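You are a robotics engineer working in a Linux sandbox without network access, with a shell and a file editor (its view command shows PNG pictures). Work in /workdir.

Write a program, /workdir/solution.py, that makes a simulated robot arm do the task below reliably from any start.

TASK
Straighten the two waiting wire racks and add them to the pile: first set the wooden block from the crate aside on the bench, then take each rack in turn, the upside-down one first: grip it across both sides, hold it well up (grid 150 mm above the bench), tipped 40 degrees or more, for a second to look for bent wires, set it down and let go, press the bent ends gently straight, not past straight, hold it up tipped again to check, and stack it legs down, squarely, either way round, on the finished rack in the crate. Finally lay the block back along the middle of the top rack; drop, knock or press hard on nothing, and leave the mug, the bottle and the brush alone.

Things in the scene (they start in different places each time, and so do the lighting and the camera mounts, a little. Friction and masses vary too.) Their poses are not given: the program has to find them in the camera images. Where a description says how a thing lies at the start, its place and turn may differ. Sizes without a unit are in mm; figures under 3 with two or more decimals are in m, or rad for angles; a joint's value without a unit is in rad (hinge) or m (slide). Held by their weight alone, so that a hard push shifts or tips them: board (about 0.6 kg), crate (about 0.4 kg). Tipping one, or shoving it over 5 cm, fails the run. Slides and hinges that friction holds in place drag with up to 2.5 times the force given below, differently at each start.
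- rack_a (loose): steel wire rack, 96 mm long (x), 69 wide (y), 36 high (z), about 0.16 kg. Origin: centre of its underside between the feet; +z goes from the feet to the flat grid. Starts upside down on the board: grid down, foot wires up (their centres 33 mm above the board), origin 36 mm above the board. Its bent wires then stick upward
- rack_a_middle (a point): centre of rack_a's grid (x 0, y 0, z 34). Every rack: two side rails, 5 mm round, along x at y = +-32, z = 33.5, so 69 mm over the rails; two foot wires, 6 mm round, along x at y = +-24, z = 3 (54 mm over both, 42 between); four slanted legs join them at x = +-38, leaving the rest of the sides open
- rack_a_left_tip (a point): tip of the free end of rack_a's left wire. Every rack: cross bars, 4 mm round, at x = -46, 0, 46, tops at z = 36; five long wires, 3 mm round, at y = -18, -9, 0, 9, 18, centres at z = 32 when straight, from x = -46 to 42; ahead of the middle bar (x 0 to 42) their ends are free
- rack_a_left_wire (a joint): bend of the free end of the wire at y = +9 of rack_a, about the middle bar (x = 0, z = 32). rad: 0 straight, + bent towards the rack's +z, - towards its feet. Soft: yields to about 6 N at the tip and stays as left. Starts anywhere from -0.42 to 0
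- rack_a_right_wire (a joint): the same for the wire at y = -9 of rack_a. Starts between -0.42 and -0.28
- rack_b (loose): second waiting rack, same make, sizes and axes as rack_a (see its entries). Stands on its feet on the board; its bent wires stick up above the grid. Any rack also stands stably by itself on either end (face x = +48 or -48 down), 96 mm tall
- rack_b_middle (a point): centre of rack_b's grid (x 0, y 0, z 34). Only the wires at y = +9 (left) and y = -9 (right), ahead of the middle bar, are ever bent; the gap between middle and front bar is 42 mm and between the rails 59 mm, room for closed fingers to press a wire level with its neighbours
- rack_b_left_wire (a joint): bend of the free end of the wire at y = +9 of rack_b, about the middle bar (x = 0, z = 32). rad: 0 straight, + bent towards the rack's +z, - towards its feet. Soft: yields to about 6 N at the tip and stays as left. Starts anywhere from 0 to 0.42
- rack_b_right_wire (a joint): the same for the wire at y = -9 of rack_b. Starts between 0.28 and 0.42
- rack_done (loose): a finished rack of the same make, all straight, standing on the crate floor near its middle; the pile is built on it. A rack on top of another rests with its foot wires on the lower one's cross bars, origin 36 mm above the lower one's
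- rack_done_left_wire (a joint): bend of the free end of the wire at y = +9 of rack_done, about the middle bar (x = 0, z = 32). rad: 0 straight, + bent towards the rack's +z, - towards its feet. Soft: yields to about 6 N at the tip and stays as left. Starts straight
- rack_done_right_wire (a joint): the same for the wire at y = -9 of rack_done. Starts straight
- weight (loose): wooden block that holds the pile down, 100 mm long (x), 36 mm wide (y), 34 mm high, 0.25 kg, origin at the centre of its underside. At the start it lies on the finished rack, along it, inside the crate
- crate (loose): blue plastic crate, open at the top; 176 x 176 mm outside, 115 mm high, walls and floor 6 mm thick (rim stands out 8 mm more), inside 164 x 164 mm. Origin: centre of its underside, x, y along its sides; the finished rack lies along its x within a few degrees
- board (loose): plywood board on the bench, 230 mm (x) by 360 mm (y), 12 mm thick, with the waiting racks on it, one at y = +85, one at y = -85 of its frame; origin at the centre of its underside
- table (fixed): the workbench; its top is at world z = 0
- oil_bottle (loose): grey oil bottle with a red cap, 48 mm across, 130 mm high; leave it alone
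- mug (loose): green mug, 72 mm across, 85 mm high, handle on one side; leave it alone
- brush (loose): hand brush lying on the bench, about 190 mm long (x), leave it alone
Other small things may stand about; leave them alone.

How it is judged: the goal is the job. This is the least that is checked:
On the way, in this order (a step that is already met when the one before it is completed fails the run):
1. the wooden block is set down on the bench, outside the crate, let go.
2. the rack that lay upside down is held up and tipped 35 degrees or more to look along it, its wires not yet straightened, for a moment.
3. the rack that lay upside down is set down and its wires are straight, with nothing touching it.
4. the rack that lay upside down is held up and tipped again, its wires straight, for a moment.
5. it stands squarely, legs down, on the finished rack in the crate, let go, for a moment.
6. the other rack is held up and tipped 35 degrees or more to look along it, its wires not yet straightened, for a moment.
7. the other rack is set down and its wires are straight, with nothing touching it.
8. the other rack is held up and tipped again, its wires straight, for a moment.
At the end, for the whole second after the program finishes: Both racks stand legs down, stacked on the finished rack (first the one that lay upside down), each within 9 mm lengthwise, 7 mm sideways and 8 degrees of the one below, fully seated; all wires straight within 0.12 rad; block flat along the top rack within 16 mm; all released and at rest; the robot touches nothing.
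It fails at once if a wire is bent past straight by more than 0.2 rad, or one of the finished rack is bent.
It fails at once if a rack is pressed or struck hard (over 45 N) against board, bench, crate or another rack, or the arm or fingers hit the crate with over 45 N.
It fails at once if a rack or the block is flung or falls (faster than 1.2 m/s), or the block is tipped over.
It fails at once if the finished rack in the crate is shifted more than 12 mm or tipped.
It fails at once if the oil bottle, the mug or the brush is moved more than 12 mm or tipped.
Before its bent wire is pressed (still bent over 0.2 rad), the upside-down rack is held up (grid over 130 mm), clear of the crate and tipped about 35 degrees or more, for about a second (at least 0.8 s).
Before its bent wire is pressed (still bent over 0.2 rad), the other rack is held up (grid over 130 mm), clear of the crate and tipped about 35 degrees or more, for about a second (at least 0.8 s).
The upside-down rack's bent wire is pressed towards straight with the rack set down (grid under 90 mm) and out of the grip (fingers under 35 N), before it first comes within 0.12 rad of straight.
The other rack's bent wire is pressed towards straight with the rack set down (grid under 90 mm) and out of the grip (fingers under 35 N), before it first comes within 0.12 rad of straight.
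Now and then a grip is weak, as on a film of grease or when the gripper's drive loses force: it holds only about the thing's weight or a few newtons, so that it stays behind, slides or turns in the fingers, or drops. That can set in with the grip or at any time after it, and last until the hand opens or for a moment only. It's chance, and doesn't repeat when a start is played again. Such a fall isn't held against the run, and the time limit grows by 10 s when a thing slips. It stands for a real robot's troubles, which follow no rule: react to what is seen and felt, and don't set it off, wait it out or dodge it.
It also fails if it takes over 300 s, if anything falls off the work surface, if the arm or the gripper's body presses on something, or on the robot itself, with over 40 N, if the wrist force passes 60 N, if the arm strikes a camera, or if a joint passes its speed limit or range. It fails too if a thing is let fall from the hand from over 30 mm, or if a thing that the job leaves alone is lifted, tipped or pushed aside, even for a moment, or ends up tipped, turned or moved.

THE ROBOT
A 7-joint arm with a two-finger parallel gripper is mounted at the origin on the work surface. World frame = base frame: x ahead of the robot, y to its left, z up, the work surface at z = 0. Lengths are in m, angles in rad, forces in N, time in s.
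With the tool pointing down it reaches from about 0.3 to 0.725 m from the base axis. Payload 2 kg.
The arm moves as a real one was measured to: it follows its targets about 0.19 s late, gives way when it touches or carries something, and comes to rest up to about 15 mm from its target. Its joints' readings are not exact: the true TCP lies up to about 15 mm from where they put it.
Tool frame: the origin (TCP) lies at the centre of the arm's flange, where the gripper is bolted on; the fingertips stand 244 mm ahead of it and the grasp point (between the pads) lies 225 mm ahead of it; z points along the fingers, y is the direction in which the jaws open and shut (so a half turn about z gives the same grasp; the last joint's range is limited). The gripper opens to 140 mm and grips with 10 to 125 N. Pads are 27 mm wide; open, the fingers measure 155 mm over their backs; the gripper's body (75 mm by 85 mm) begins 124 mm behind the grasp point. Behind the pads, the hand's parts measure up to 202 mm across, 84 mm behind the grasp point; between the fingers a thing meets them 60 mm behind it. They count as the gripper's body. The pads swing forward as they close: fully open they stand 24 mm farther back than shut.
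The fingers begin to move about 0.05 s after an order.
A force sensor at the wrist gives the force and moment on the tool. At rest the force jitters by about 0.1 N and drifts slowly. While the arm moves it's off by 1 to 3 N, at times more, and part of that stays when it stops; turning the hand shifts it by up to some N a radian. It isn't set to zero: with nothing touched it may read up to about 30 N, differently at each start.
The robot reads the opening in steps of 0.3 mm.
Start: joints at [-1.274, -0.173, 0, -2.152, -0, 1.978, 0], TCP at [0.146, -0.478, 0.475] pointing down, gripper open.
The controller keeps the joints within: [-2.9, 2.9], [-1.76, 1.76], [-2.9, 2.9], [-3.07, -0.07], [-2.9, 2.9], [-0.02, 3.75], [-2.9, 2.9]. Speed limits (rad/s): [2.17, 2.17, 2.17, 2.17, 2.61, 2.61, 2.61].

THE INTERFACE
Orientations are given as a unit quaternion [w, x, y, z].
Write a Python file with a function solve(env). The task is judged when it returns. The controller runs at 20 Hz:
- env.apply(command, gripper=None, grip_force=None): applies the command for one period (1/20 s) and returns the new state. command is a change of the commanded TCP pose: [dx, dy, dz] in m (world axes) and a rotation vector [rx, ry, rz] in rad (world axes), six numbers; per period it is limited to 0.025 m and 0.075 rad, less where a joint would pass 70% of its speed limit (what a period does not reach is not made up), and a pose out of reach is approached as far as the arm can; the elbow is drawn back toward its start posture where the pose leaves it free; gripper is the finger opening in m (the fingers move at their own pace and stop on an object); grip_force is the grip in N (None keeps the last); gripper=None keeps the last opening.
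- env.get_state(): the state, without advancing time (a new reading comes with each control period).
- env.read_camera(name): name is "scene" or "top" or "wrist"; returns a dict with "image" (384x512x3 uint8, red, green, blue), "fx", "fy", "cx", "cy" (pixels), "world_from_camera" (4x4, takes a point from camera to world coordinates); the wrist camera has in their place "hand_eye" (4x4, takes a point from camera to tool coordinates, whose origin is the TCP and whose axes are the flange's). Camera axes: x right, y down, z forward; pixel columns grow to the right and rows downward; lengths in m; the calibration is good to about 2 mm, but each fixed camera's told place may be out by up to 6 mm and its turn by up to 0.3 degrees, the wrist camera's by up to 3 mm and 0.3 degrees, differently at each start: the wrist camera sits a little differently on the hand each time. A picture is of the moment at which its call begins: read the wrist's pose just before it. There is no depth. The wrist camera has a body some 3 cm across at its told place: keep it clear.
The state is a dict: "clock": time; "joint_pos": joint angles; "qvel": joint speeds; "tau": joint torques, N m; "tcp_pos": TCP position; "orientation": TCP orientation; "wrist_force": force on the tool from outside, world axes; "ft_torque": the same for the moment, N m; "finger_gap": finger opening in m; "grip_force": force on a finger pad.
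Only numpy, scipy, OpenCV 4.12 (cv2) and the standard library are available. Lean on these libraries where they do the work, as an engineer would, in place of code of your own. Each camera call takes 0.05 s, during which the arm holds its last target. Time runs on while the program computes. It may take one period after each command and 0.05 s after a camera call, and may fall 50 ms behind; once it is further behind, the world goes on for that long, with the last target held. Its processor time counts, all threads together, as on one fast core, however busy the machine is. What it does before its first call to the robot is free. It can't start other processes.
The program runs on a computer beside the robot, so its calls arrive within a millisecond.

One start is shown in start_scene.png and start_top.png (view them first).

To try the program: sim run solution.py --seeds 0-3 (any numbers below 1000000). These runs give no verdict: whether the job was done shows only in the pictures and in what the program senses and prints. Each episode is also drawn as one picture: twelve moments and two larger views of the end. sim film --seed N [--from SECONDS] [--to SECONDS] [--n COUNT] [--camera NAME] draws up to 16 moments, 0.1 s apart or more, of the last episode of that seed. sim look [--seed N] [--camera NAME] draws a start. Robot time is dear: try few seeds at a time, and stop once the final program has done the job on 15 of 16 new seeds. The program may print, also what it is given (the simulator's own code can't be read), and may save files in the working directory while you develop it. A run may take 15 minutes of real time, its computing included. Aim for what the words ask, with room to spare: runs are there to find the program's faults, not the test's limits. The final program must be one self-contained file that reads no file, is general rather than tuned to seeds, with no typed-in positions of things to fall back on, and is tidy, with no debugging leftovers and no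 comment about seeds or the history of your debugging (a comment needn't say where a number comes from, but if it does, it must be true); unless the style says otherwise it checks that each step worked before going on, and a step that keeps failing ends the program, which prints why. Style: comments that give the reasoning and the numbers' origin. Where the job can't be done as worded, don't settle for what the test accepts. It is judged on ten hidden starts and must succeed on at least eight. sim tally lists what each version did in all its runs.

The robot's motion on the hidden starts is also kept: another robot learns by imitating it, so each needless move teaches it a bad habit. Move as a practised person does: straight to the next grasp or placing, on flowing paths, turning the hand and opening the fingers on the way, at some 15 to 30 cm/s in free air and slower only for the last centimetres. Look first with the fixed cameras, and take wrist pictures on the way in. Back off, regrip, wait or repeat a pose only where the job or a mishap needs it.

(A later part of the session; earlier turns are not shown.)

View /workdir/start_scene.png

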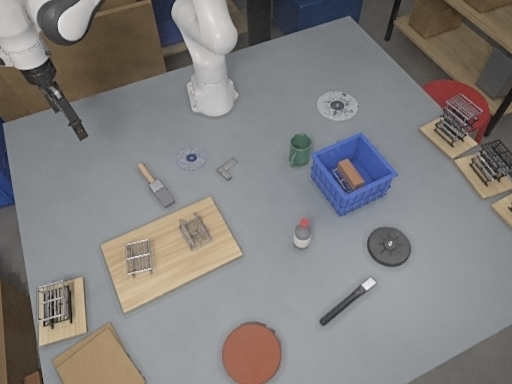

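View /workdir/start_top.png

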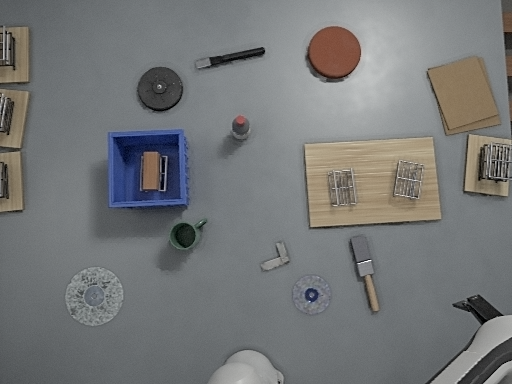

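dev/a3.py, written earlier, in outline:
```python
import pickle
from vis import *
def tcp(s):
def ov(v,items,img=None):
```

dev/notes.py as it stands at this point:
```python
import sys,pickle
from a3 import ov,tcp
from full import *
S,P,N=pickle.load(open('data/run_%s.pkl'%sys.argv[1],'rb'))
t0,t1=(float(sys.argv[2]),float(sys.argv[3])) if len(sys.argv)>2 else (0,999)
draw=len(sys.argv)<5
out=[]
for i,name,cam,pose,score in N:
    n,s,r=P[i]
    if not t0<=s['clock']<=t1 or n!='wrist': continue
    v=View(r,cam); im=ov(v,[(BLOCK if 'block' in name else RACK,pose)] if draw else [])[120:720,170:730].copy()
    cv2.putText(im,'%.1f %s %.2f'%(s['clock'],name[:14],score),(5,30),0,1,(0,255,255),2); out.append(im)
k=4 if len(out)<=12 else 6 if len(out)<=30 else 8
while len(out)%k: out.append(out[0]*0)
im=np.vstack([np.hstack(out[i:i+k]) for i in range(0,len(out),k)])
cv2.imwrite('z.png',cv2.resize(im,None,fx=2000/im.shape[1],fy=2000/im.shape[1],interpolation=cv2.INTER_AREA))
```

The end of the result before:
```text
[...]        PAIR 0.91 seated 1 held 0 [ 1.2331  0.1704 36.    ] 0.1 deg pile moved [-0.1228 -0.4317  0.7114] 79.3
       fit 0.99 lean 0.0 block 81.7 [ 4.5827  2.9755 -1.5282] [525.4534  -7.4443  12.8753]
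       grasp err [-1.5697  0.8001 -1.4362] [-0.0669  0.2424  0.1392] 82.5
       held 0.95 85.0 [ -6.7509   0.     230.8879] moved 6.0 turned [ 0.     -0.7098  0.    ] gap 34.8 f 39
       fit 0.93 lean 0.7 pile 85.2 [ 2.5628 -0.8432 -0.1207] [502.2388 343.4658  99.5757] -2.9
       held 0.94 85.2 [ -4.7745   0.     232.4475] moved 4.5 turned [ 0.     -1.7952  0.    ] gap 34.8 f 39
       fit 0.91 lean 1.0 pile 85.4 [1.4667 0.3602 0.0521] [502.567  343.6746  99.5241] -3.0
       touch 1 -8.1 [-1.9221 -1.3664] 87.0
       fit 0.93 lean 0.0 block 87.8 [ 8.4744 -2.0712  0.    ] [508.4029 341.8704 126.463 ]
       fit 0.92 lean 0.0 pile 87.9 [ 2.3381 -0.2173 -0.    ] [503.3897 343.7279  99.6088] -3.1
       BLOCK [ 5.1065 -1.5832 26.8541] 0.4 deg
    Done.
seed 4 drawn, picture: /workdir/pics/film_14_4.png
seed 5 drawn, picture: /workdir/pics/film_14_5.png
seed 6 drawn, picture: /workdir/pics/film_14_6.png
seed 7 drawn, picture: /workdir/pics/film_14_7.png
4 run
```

```bash
cd /workdir && grep -h "^    tag" r1.txt; for p in 16453:s4a 3187:s5a 3911:s7a; do cp data/run_${p%:*}.pkl data/run_${p#*:}.pkl; done; t=$(grep -A3 "^seed 6: ran" r1.txt | awk '/tag/{print $2}'); cp data/run_$t.pkl data/run_s6a.pkl; cat > dev/b2.py <<'E'
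import sys,pickle
from a3 import ov,tcp
from full import *
for tag in sys.argv[1:]:
    S,P,N=pickle.load(open('data/run_%s.pkl'%tag,'rb'))
    for k,(i,name,cam,pile,score) in enumerate(N):
        if name.startswith('held') and score>0.75: inh=inverse(tcp(P[i][1]))@pile
        if name!='pair': continue
        n,s,r=P[i]; v=View(r,cam,flange=tcp(s)); v.hide(hand_shape(s['finger_gap']),v.flange)
        nl=1 if pile[2,3]<0.045 else 2
        crate=pile.copy(); crate[2,3]-=0.024+0.036*(nl-1)
        for q in range(4):
            side=crate@frame(yaw=q*np.pi/2)
            if apply(inverse(side),v.pose[:3,3])[0]>0.08: v.hide(WALL,side,15)
        sh=Shape(np.vstack([RACK.wires_at(frame((0,0,-0.036*l))) for l in range(nl)]))
        held=s['finger_gap']<0.07
        rack=v.flange@inh if held else a
        b=pile;a=rack
        for _ in range(2): sc,a,b=v.refine_pair(a,CLOSE,sh,b,CLOSE)
        fl=np.sign(b[0,0]); o=frame(yaw=0 if fl>0 else np.pi)@inverse(b)@a
        pit=lambda p: np.degrees(np.arcsin(p[2,0]*np.sign(p[0,0])))
        print(tag,nl,'%.1f'%s['clock'],'held' if held else 'free','%.2f'%sc,o[:3,3]/MM,'far end up: rack %.1f pile %.1f rel %.1f'%(pit(a),pit(b),pit(a)-pit(b)),'relroll %.1f'%np.degrees(o[2,1]*np.sign(o[0,0])))
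E
python3 dev/b2.py s3d s4a s5a s6a s7a; python3 dev/notes.py s4a 33 48
```

View /workdir/z.png

```text
    tag 16453
    tag 3187
    tag 7283
    tag 3911
s3d 1 45.8 held 0.93 [ 1.48 -0.23 54.45] far end up: rack 0.8 pile 2.5 rel -1.7 relroll -0.4
s3d 1 47.0 held 0.95 [ 0.7  -0.69 33.83] far end up: rack 0.5 pile 1.0 rel -0.5 relroll -1.3
s3d 1 47.2 free 0.95 [-0.26 -0.62 34.66] far end up: rack 0.4 pile 2.1 rel -1.6 relroll -0.9
s3d 2 76.8 held 0.91 [-2.47 -0.72 57.38] far end up: rack 0.8 pile 2.0 rel -1.2 relroll -1.1
s3d 2 77.8 held 0.89 [ 1.25  1.38 37.03] far end up: rack 0.6 pile 1.7 rel -1.1 relroll -1.1
s3d 2 78.2 free 0.91 [ 0.88  1.6  37.42] far end up: rack 0.7 pile 1.8 rel -1.1 relroll -0.8
s4a 1 54.0 held 0.92 [-4.05 -4.32 55.85] far end up: rack 1.2 pile 1.5 rel -0.2 relroll 1.1
s4a 1 55.1 held 0.92 [-2.  -0.4 36.3] far end up: rack 0.1 pile 2.1 rel -1.9 relroll -1.8
s4a 1 55.4 free 0.94 [-5.89 -0.58 38.82] far end up: rack 0.7 pile 2.2 rel -1.6 relroll -1.5
s4a 1 64.2 held 0.94 [-4.23 -1.1  57.75] far end up: rack -0.8 pile 1.8 rel -2.7 relroll -0.5
s4a 1 65.3 held 0.93 [-0.97 -0.75 35.29] far end up: rack 0.4 pile 0.6 rel -0.2 relroll -1.7
s4a 1 65.5 free 0.93 [-2.73 -0.6  35.85] far end up: rack 1.0 pile 0.7 rel 0.3 relroll -1.8
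s4a 2 93.3 held 0.93 [ 0.61 -1.36 57.61] far end up: rack 0.7 pile 3.4 rel -2.7 relroll -2.2
s4a 2 94.5 held 0.92 [-1.24 -1.06 40.07] far end up: rack 0.8 pile 2.5 rel -1.7 relroll -0.4
s4a 2 94.8 free 0.91 [-1.73 -0.71 41.32] far end up: rack 0.7 pile 3.5 rel -2.8 relroll -0.9
s5a 1 43.9 held 0.96 [ 3.4  -1.3  56.28] far end up: rack 0.7 pile 1.0 rel -0.3 relroll -0.3
s5a 1 45.0 held 0.92 [ 3.51  0.82 33.26] far end up: rack 1.4 pile -0.5 rel 2.0 relroll 0.7
s5a 1 46.2 held 0.96 [-1.82 -1.09 36.79] far end up: rack -0.2 pile 0.8 rel -1.1 relroll -1.0
s5a 1 46.5 free 0.95 [-3.83 -1.62 36.99] far end up: rack 0.7 pile 0.5 rel 0.3 relroll -0.2
s5a 2 71.7 held 0.94 [-3.11 -2.1  55.48] far end up: rack 0.2 pile 2.1 rel -1.9 relroll -2.6
s5a 2 72.8 held 0.92 [ 0.8   1.1  36.21] far end up: rack 0.6 pile 0.6 rel -0.0 relroll -2.7
s5a 2 74.2 held 0.93 [-4.15 -1.57 40.24] far end up: rack -0.2 pile 2.6 rel -2.8 relroll -2.0
s5a 2 74.5 free 0.93 [-4.32 -1.13 40.41] far end up: rack 0.0 pile 2.7 rel -2.7 relroll -1.8
s6a 1 44.0 held 0.96 [-1.1  -2.81 52.78] far end up: rack 1.7 pile 1.4 rel 0.3 relroll -0.3
s6a 1 45.0 held 0.96 [ 4.79  0.39 34.76] far end up: rack 1.3 pile 0.1 rel 1.2 relroll -2.6
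s6a 1 46.5 held 0.96 [-3.68 -2.02 39.01] far end up: rack 0.1 pile 1.5 rel -1.3 relroll -0.9
s6a 1 46.8 free 0.96 [-4.6  -2.06 38.43] far end up: rack 1.1 pile 1.7 rel -0.6 relroll -0.7
s6a 1 59.8 held 0.82 [-5.94 -4.27 60.78] far end up: rack 0.0 pile -2.9 rel 2.9 relroll 0.0
s6a 1 60.9 held 0.79 [ 4.61  1.66 32.39] far end up: rack -0.2 pile -0.1 rel -0.1 relroll -1.6
s6a 1 61.1 free 0.90 [-1.14  1.54 34.27] far end up: rack -1.6 pile 0.1 rel -1.6 relroll -1.3
s6a 2 89.5 held 0.94 [-0.85 -3.36 62.44] far end up: rack 0.1 pile 4.1 rel -4.0 relroll 0.9
s6a 2 90.7 held 0.93 [-3.02 -0.96 40.03] far end up: rack 0.1 pile 3.3 rel -3.1 relroll 0.2
s6a 2 91.0 free 0.93 [-3.74 -0.32 42.2 ] far end up: rack 0.2 pile 4.3 rel -4.1 relroll 0.7
s7a 1 51.5 held 0.94 [ 0.34 -3.61 55.94] far end up: rack 0.1 pile 2.7 rel -2.6 relroll 0.7
s7a 1 52.6 held 0.92 [ 1.05  0.13 35.23] far end up: rack 0.6 pile 1.6 rel -1.0 relroll -1.9
s7a 1 53.0 free 0.94 [-0.57 -0.23 35.91] far end up: rack 0.3 pile 1.8 rel -1.5 relroll -1.3
s7a 2 76.3 held 0.93 [-1.64 -1.65 60.75] far end up: rack -0.6 pile 1.9 rel -2.5 relroll -1.2
s7a 2 77.5 held 0.91 [ 1.34 -0.77 38.61] far end up: rack 0.2 pile 1.6 rel -1.4 relroll -1.0
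s7a 2 78.8 held 0.89 [-2.49 -0.18 39.08] far end up: rack -0.0 pile 1.6 rel -1.6 relroll -0.6
s7a 2 79.2 free 0.91 [-2.47  0.36 38.47] far end up: rack 0.5 pile 1.8 rel -1.3 relroll -0.5
```

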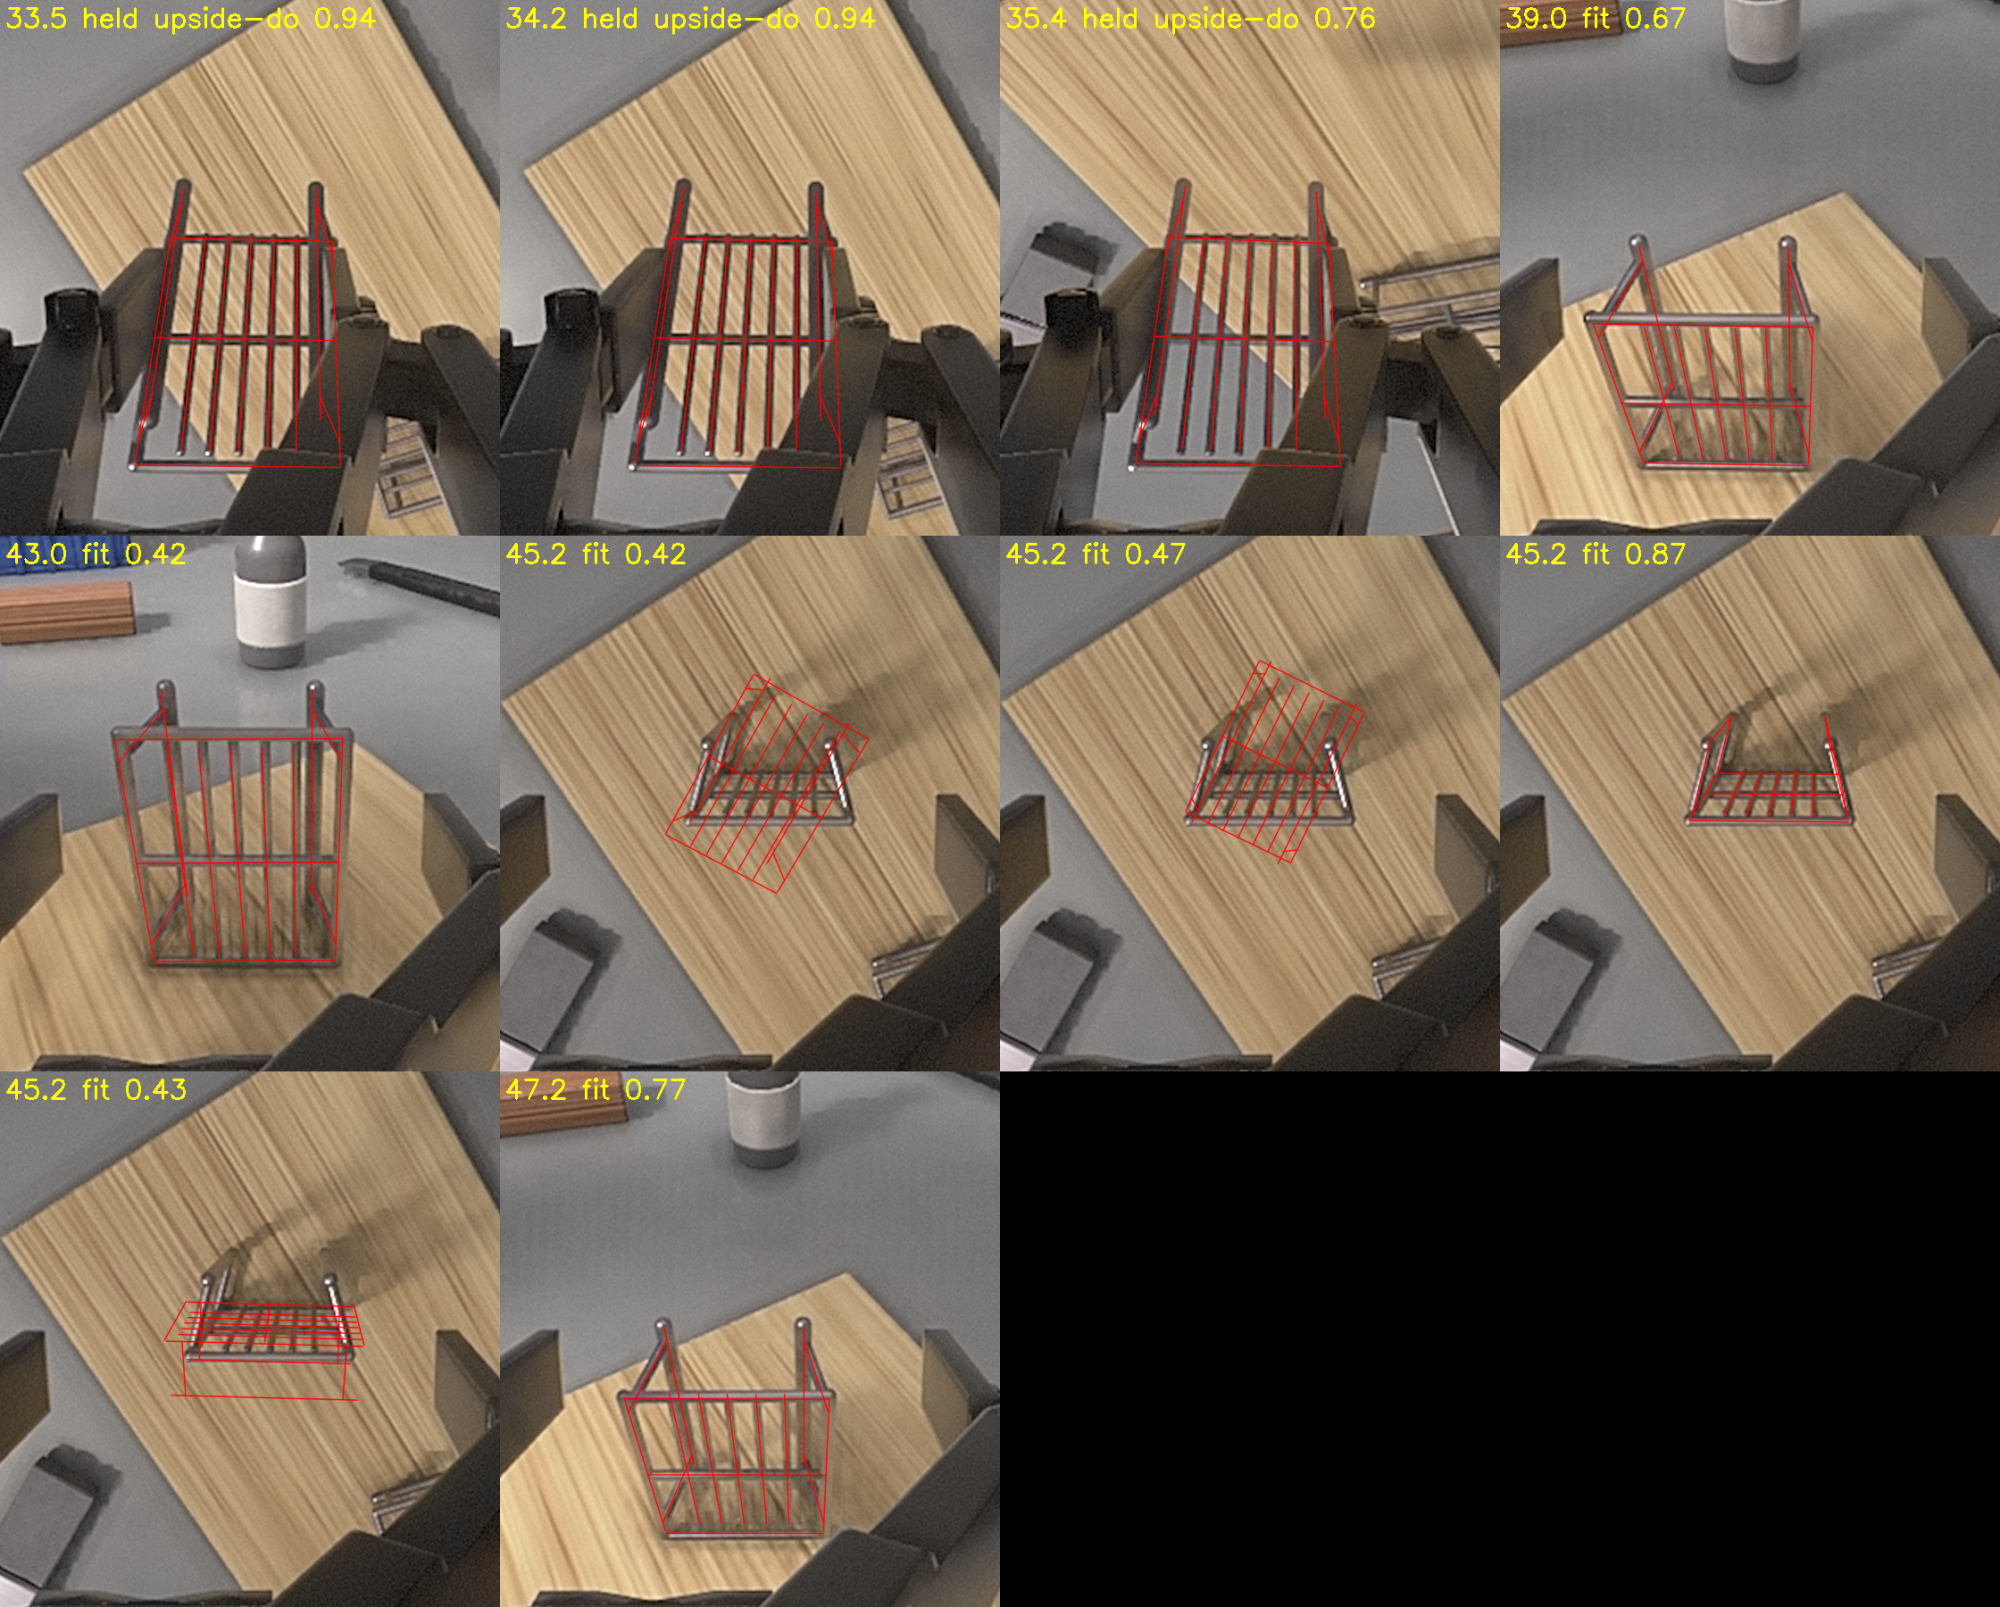

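```bash
cd /workdir && cat > dev/b3.py <<'E'
import sys,pickle
from a3 import ov,tcp
from full import *
out=[]
for spec in sys.argv[1:]:
    tag,t=spec.split(':');S,P,N=pickle.load(open('data/run_%s.pkl'%tag,'rb'))
    i,name,cam,pose,score=min([n for n in N if n[1]=='fit'],key=lambda n:abs(P[n[0]][1]['clock']-float(t))-n[4]*0.01)
    n,s,r=P[i]; v=View(r,cam,flange=tcp(s)); v.hide(hand_shape(s['finger_gap']),v.flange)
    w=v.window(RACK,pose,10); cx,cy=(w[0]+w[2])//2,(w[1]+w[3])//2; w=(cx-80,cy-90,cx+80,cy+90)
    m=v.render(RACK,pose,w); e=v.crop(v.steel,w); sharp=v.render(RACK,pose,w,0.01)
    a=v.crop(v.rgb,w)[:,:,::-1].astype(np.uint8)
    Z=lambda x: cv2.resize(x,None,fx=4,fy=4,interpolation=cv2.INTER_CUBIC)
    a=Z(a); c=cv2.findContours((Z(sharp)>0.5).astype(np.uint8),cv2.RETR_LIST,cv2.CHAIN_APPROX_NONE)[0]; b=a.copy(); cv2.drawContours(b,c,-1,(0,0,255),1)
    d=np.dstack([e,e,m*(e*m).sum()/(m*m).sum()])
    out.append(np.hstack([a,b,Z((d*255).clip(0,255).astype(np.uint8))]))
    print(spec,score,r['fx'],r['fy'],r['cx'],r['cy'],levelling(pose).as_rotvec(degrees=True)@v.pose[:3,:3])
cv2.imwrite('z.png',np.vstack(out))
E
python3 dev/b3.py s5a:43.3 s5a:49.5 s6a:12.4
```

View /workdir/z.png

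```text
s5a:43.3 0.9765886068344116 392.5191980570591 392.5191980570591 255.04340830105363 185.99957564653636 [-0.05 -0.04 -0.03]
s5a:49.5 0.9523636698722839 392.5191980570591 392.5191980570591 255.04340830105363 185.99957564653636 [1.35 1.86 0.39]
s6a:12.4 0.9615146517753601 392.5191980570591 392.5191980570591 255.04340830105363 185.99957564653636 [0.11 1.65 0.34]
```

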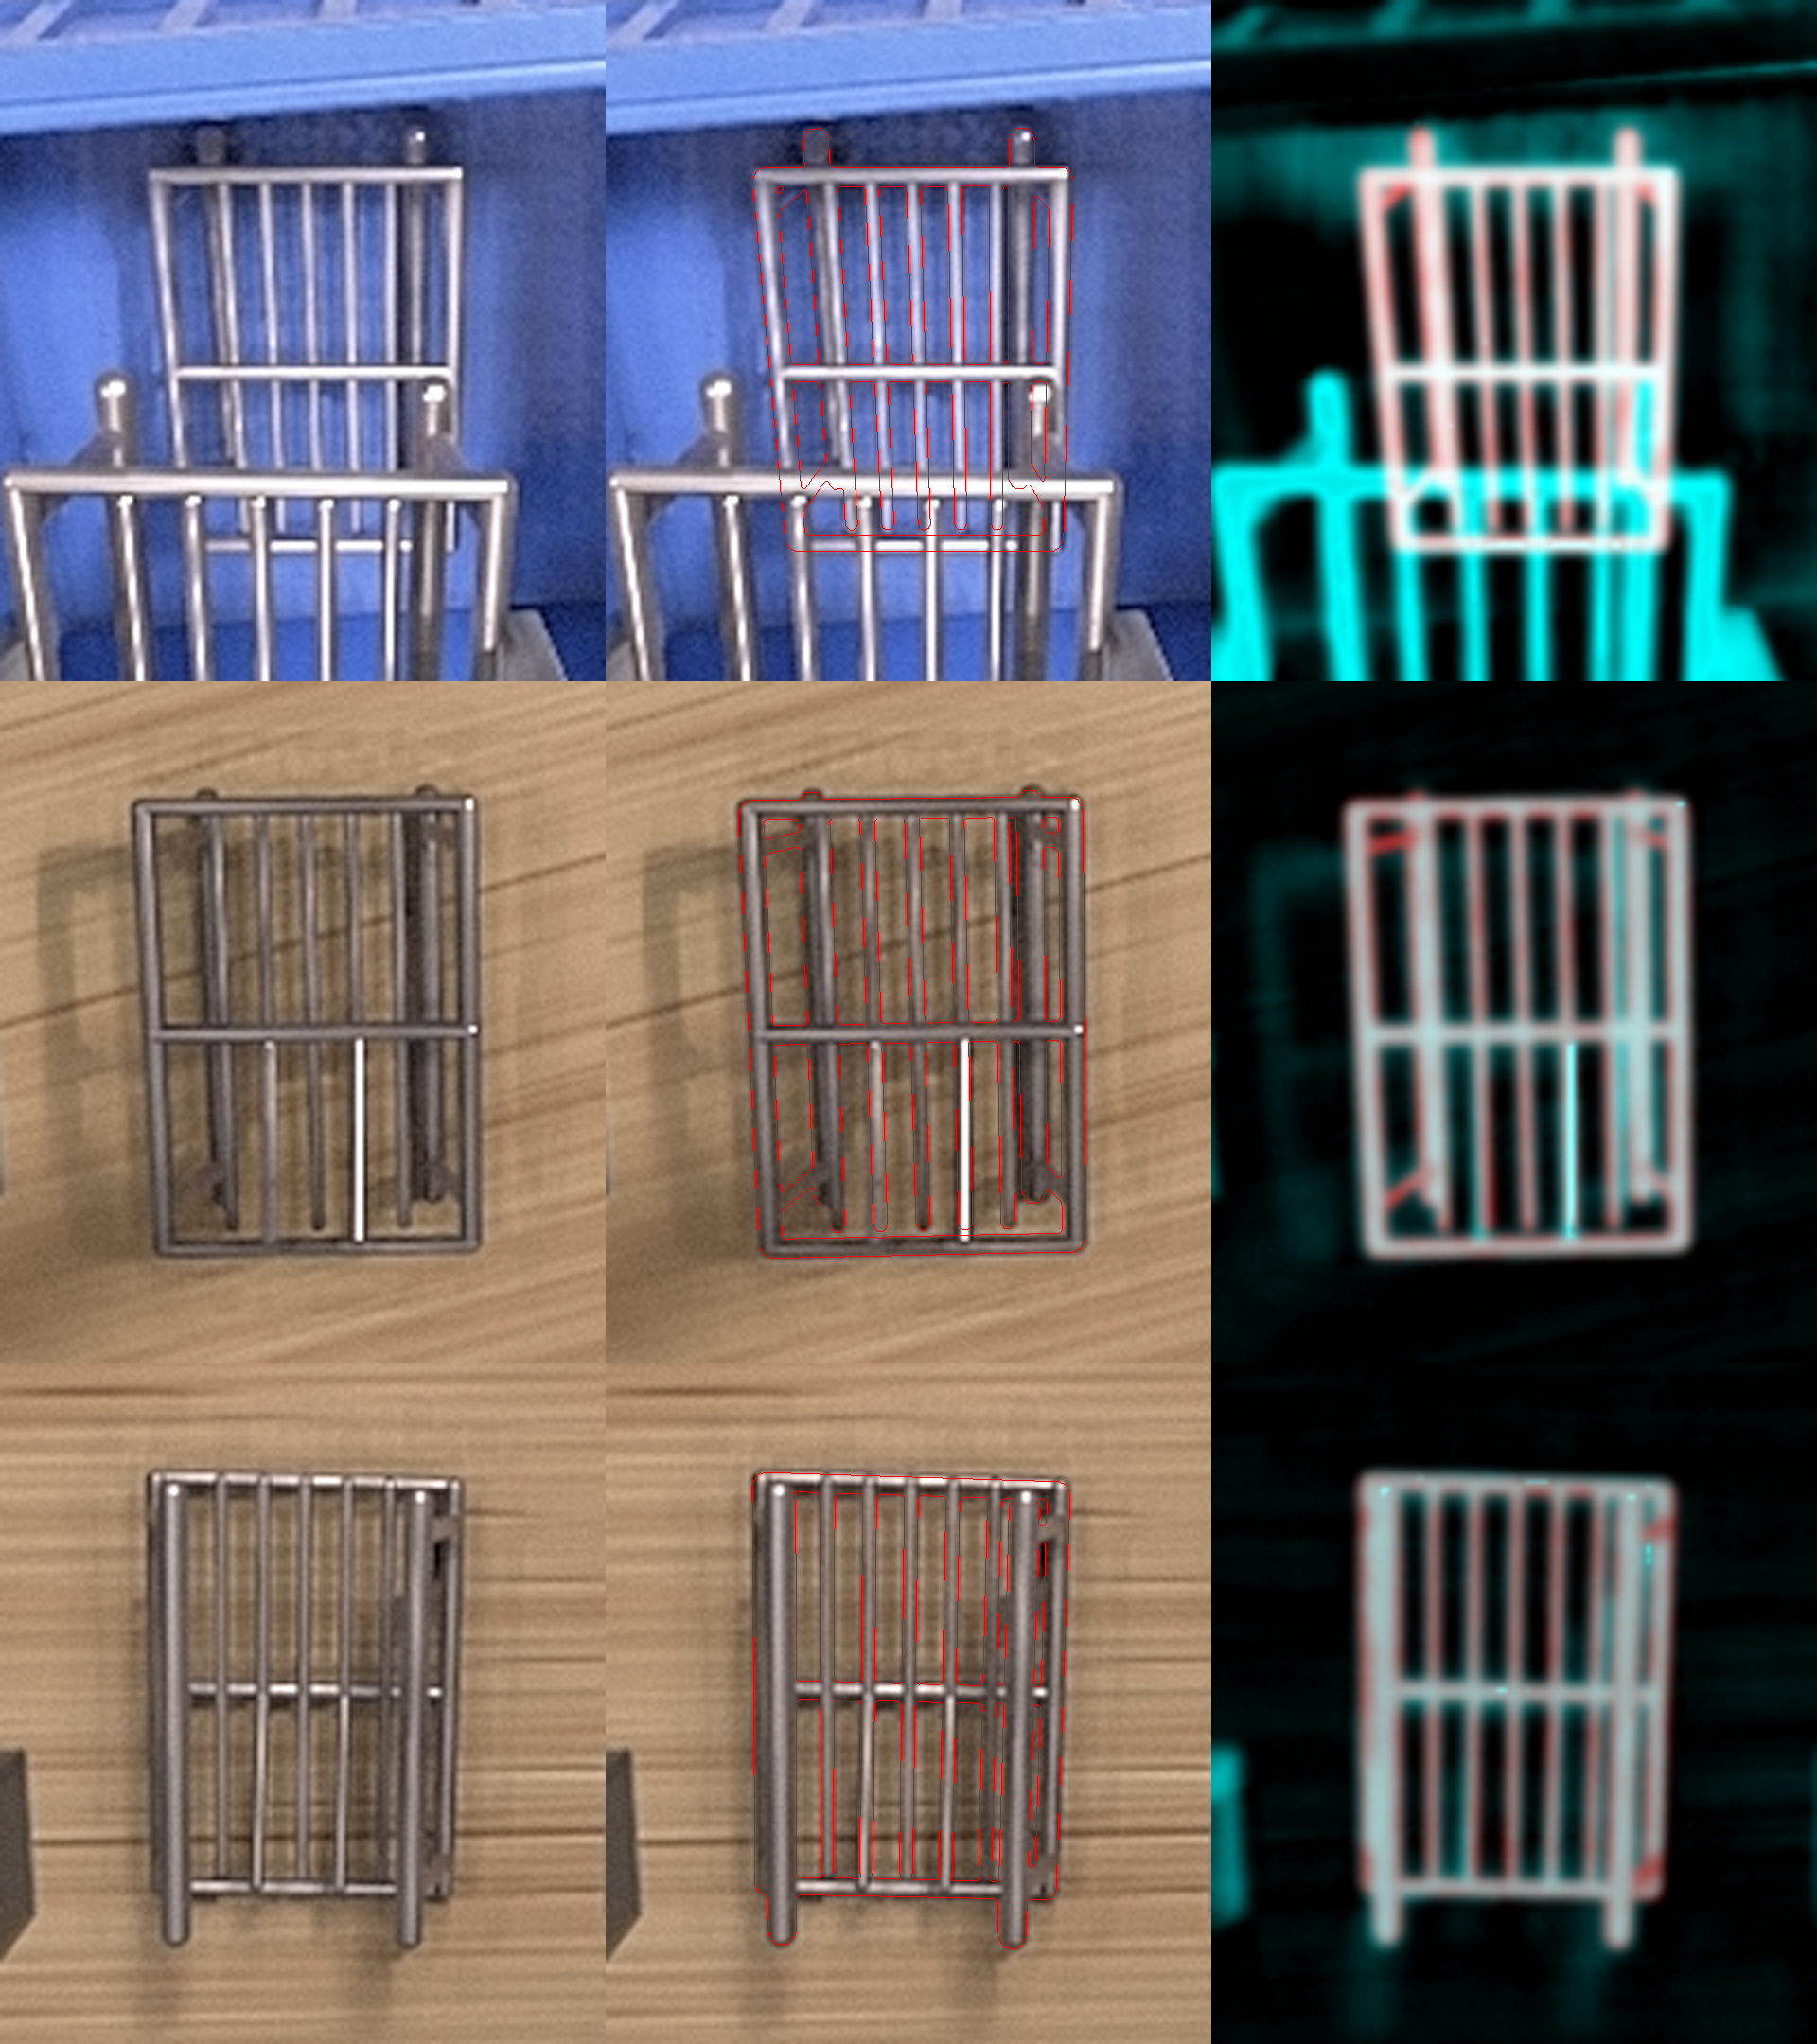

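```bash
cd /workdir && cat > dev/b4.py <<'E'
import sys,pickle
from a3 import ov,tcp
import full
from full import *
base=full.rack_wires
def variant(leg,thin):
    def rw(bends=(0.,0.)):
        rows=np.array(base(bends),float)
        isleg=(np.abs(rows[:,0])==38)
        rows[:,6]-=thin
        if leg: rows[isleg,6]=leg
        else: rows=rows[~isleg]
        return list(rows)
    full.rack_wires=rw; full.RACK=Shape(rw()); return full.RACK
D=[];B=[]
for tag in 's3d s4a s5a s6a s7a'.split():
    S,P,N=pickle.load(open('data/run_%s.pkl'%tag,'rb'))
    for k,(i,name,cam,pile,score) in enumerate(N):
        if name.startswith('held') and score>0.75: inh=inverse(tcp(P[i][1]))@pile
        n,s,r=P[i]
        if name=='fit' and score>0.9 and pile[1,3]<0 and tcp(s)[2,2]<-0.995:
            v=View(r,cam,flange=tcp(s)); v.hide(hand_shape(s['finger_gap']),v.flange); B.append((tag,v,turned(pile,levelling(pile))))
        if name!='pair': continue
        held=s['finger_gap']<0.07
        if held: last=tcp(s)@inh; continue
        v=View(r,cam,flange=tcp(s)); v.hide(hand_shape(s['finger_gap']),v.flange)
        nl=1 if pile[2,3]<0.045 else 2
        crate=pile.copy(); crate[2,3]-=0.024+0.036*(nl-1)
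        for q in range(4):
            side=crate@frame(yaw=q*np.pi/2)
            if apply(inverse(side),v.pose[:3,3])[0]>0.08: v.hide(WALL,side,15)
        if nl==1: D.append((v,last,pile,nl))
pit=lambda p: np.degrees(np.arcsin(p[2,0]*np.sign(p[0,0])))
for leg,thin in ((1.5,0),(0.6,0),(0,0),(0,0.15),(0.5,0.15),(0,0.3)):
    R=variant(leg,thin); res=[]
    for v,a,b,nl in D:
        for _ in range(2): sc,a,b=v.refine_pair(a,CLOSE,R,b,CLOSE)
        o=inverse(b)@a; res.append((sc,o[2,3]/MM,pit(a),pit(a)-pit(b),np.degrees(o[2,1]*np.sign(b[0,0]*o[0,0]))))
    res=np.array(res); L=[]
    for tag,v,p in B:
        sc,q=v.refine(v.steel,R,p,RESTING); l=levelling(q).as_rotvec(degrees=True); L.append((sc,*(l@v.flange[:3,:2]),*l[:2],(q-p)[2,3]/MM))
    L=np.array(L)
    print(leg,thin,'pair sc,z,pitch,relpitch,relroll',res.mean(0),res.std(0),'\n     board sc, lean tool xy, world xy, dz',L.mean(0),L.std(0),len(L))
E
python3 dev/b4.py
```

```text
1.5 0 pair sc,z,pitch,relpitch,relroll [ 0.92 36.66  0.46 -0.91 -0.95] [0.07 1.27 0.6  0.7  0.49] 
     board sc, lean tool xy, world xy, dz [ 0.95  0.88 -0.39  1.55  0.67  0.08] [0.01 1.44 0.95 0.57 0.85 0.26] 43
0.6 0 pair sc,z,pitch,relpitch,relroll [ 0.92 36.66  0.57 -1.01 -0.9 ] [0.07 1.5  0.53 0.69 0.42] 
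     board sc, lean tool xy, world xy, dz [ 0.95  0.88 -0.36  1.55  0.65 -0.04] [0.01 1.43 0.91 0.53 0.81 0.33] 43
0 0 pair sc,z,pitch,relpitch,relroll [ 0.92 36.41  0.64 -1.05 -0.89] [0.06 1.5  0.54 0.71 0.32] 
     board sc, lean tool xy, world xy, dz [ 0.95  0.89 -0.33  1.56  0.62 -0.12] [0.01 1.43 0.97 0.55 0.86 0.39] 43
0 0.15 pair sc,z,pitch,relpitch,relroll [ 0.91 36.3   0.63 -0.99 -0.98] [0.07 1.58 0.44 0.72 0.44] 
     board sc, lean tool xy, world xy, dz [ 0.95  0.92 -0.33  1.56  0.7  -0.09] [0.01 1.45 0.91 0.63 0.76 0.46] 43
0.5 0.15 pair sc,z,pitch,relpitch,relroll [ 0.92 36.29  0.65 -0.78 -0.97] [0.07 1.65 0.53 0.73 0.46] 
     board sc, lean tool xy, world xy, dz [ 0.95  0.91 -0.35  1.58  0.7  -0.03] [0.01 1.45 0.93 0.58 0.77 0.46] 43
0 0.3 pair sc,z,pitch,relpitch,relroll [ 0.91 35.75  0.77 -0.62 -0.89] [0.07 1.32 0.36 0.72 0.33] 
     board sc, lean tool xy, world xy, dz [ 0.95  0.95 -0.31  1.64  0.57  0.06] [0.01 1.43 1.06 0.53 0.93 0.4 ] 43
```

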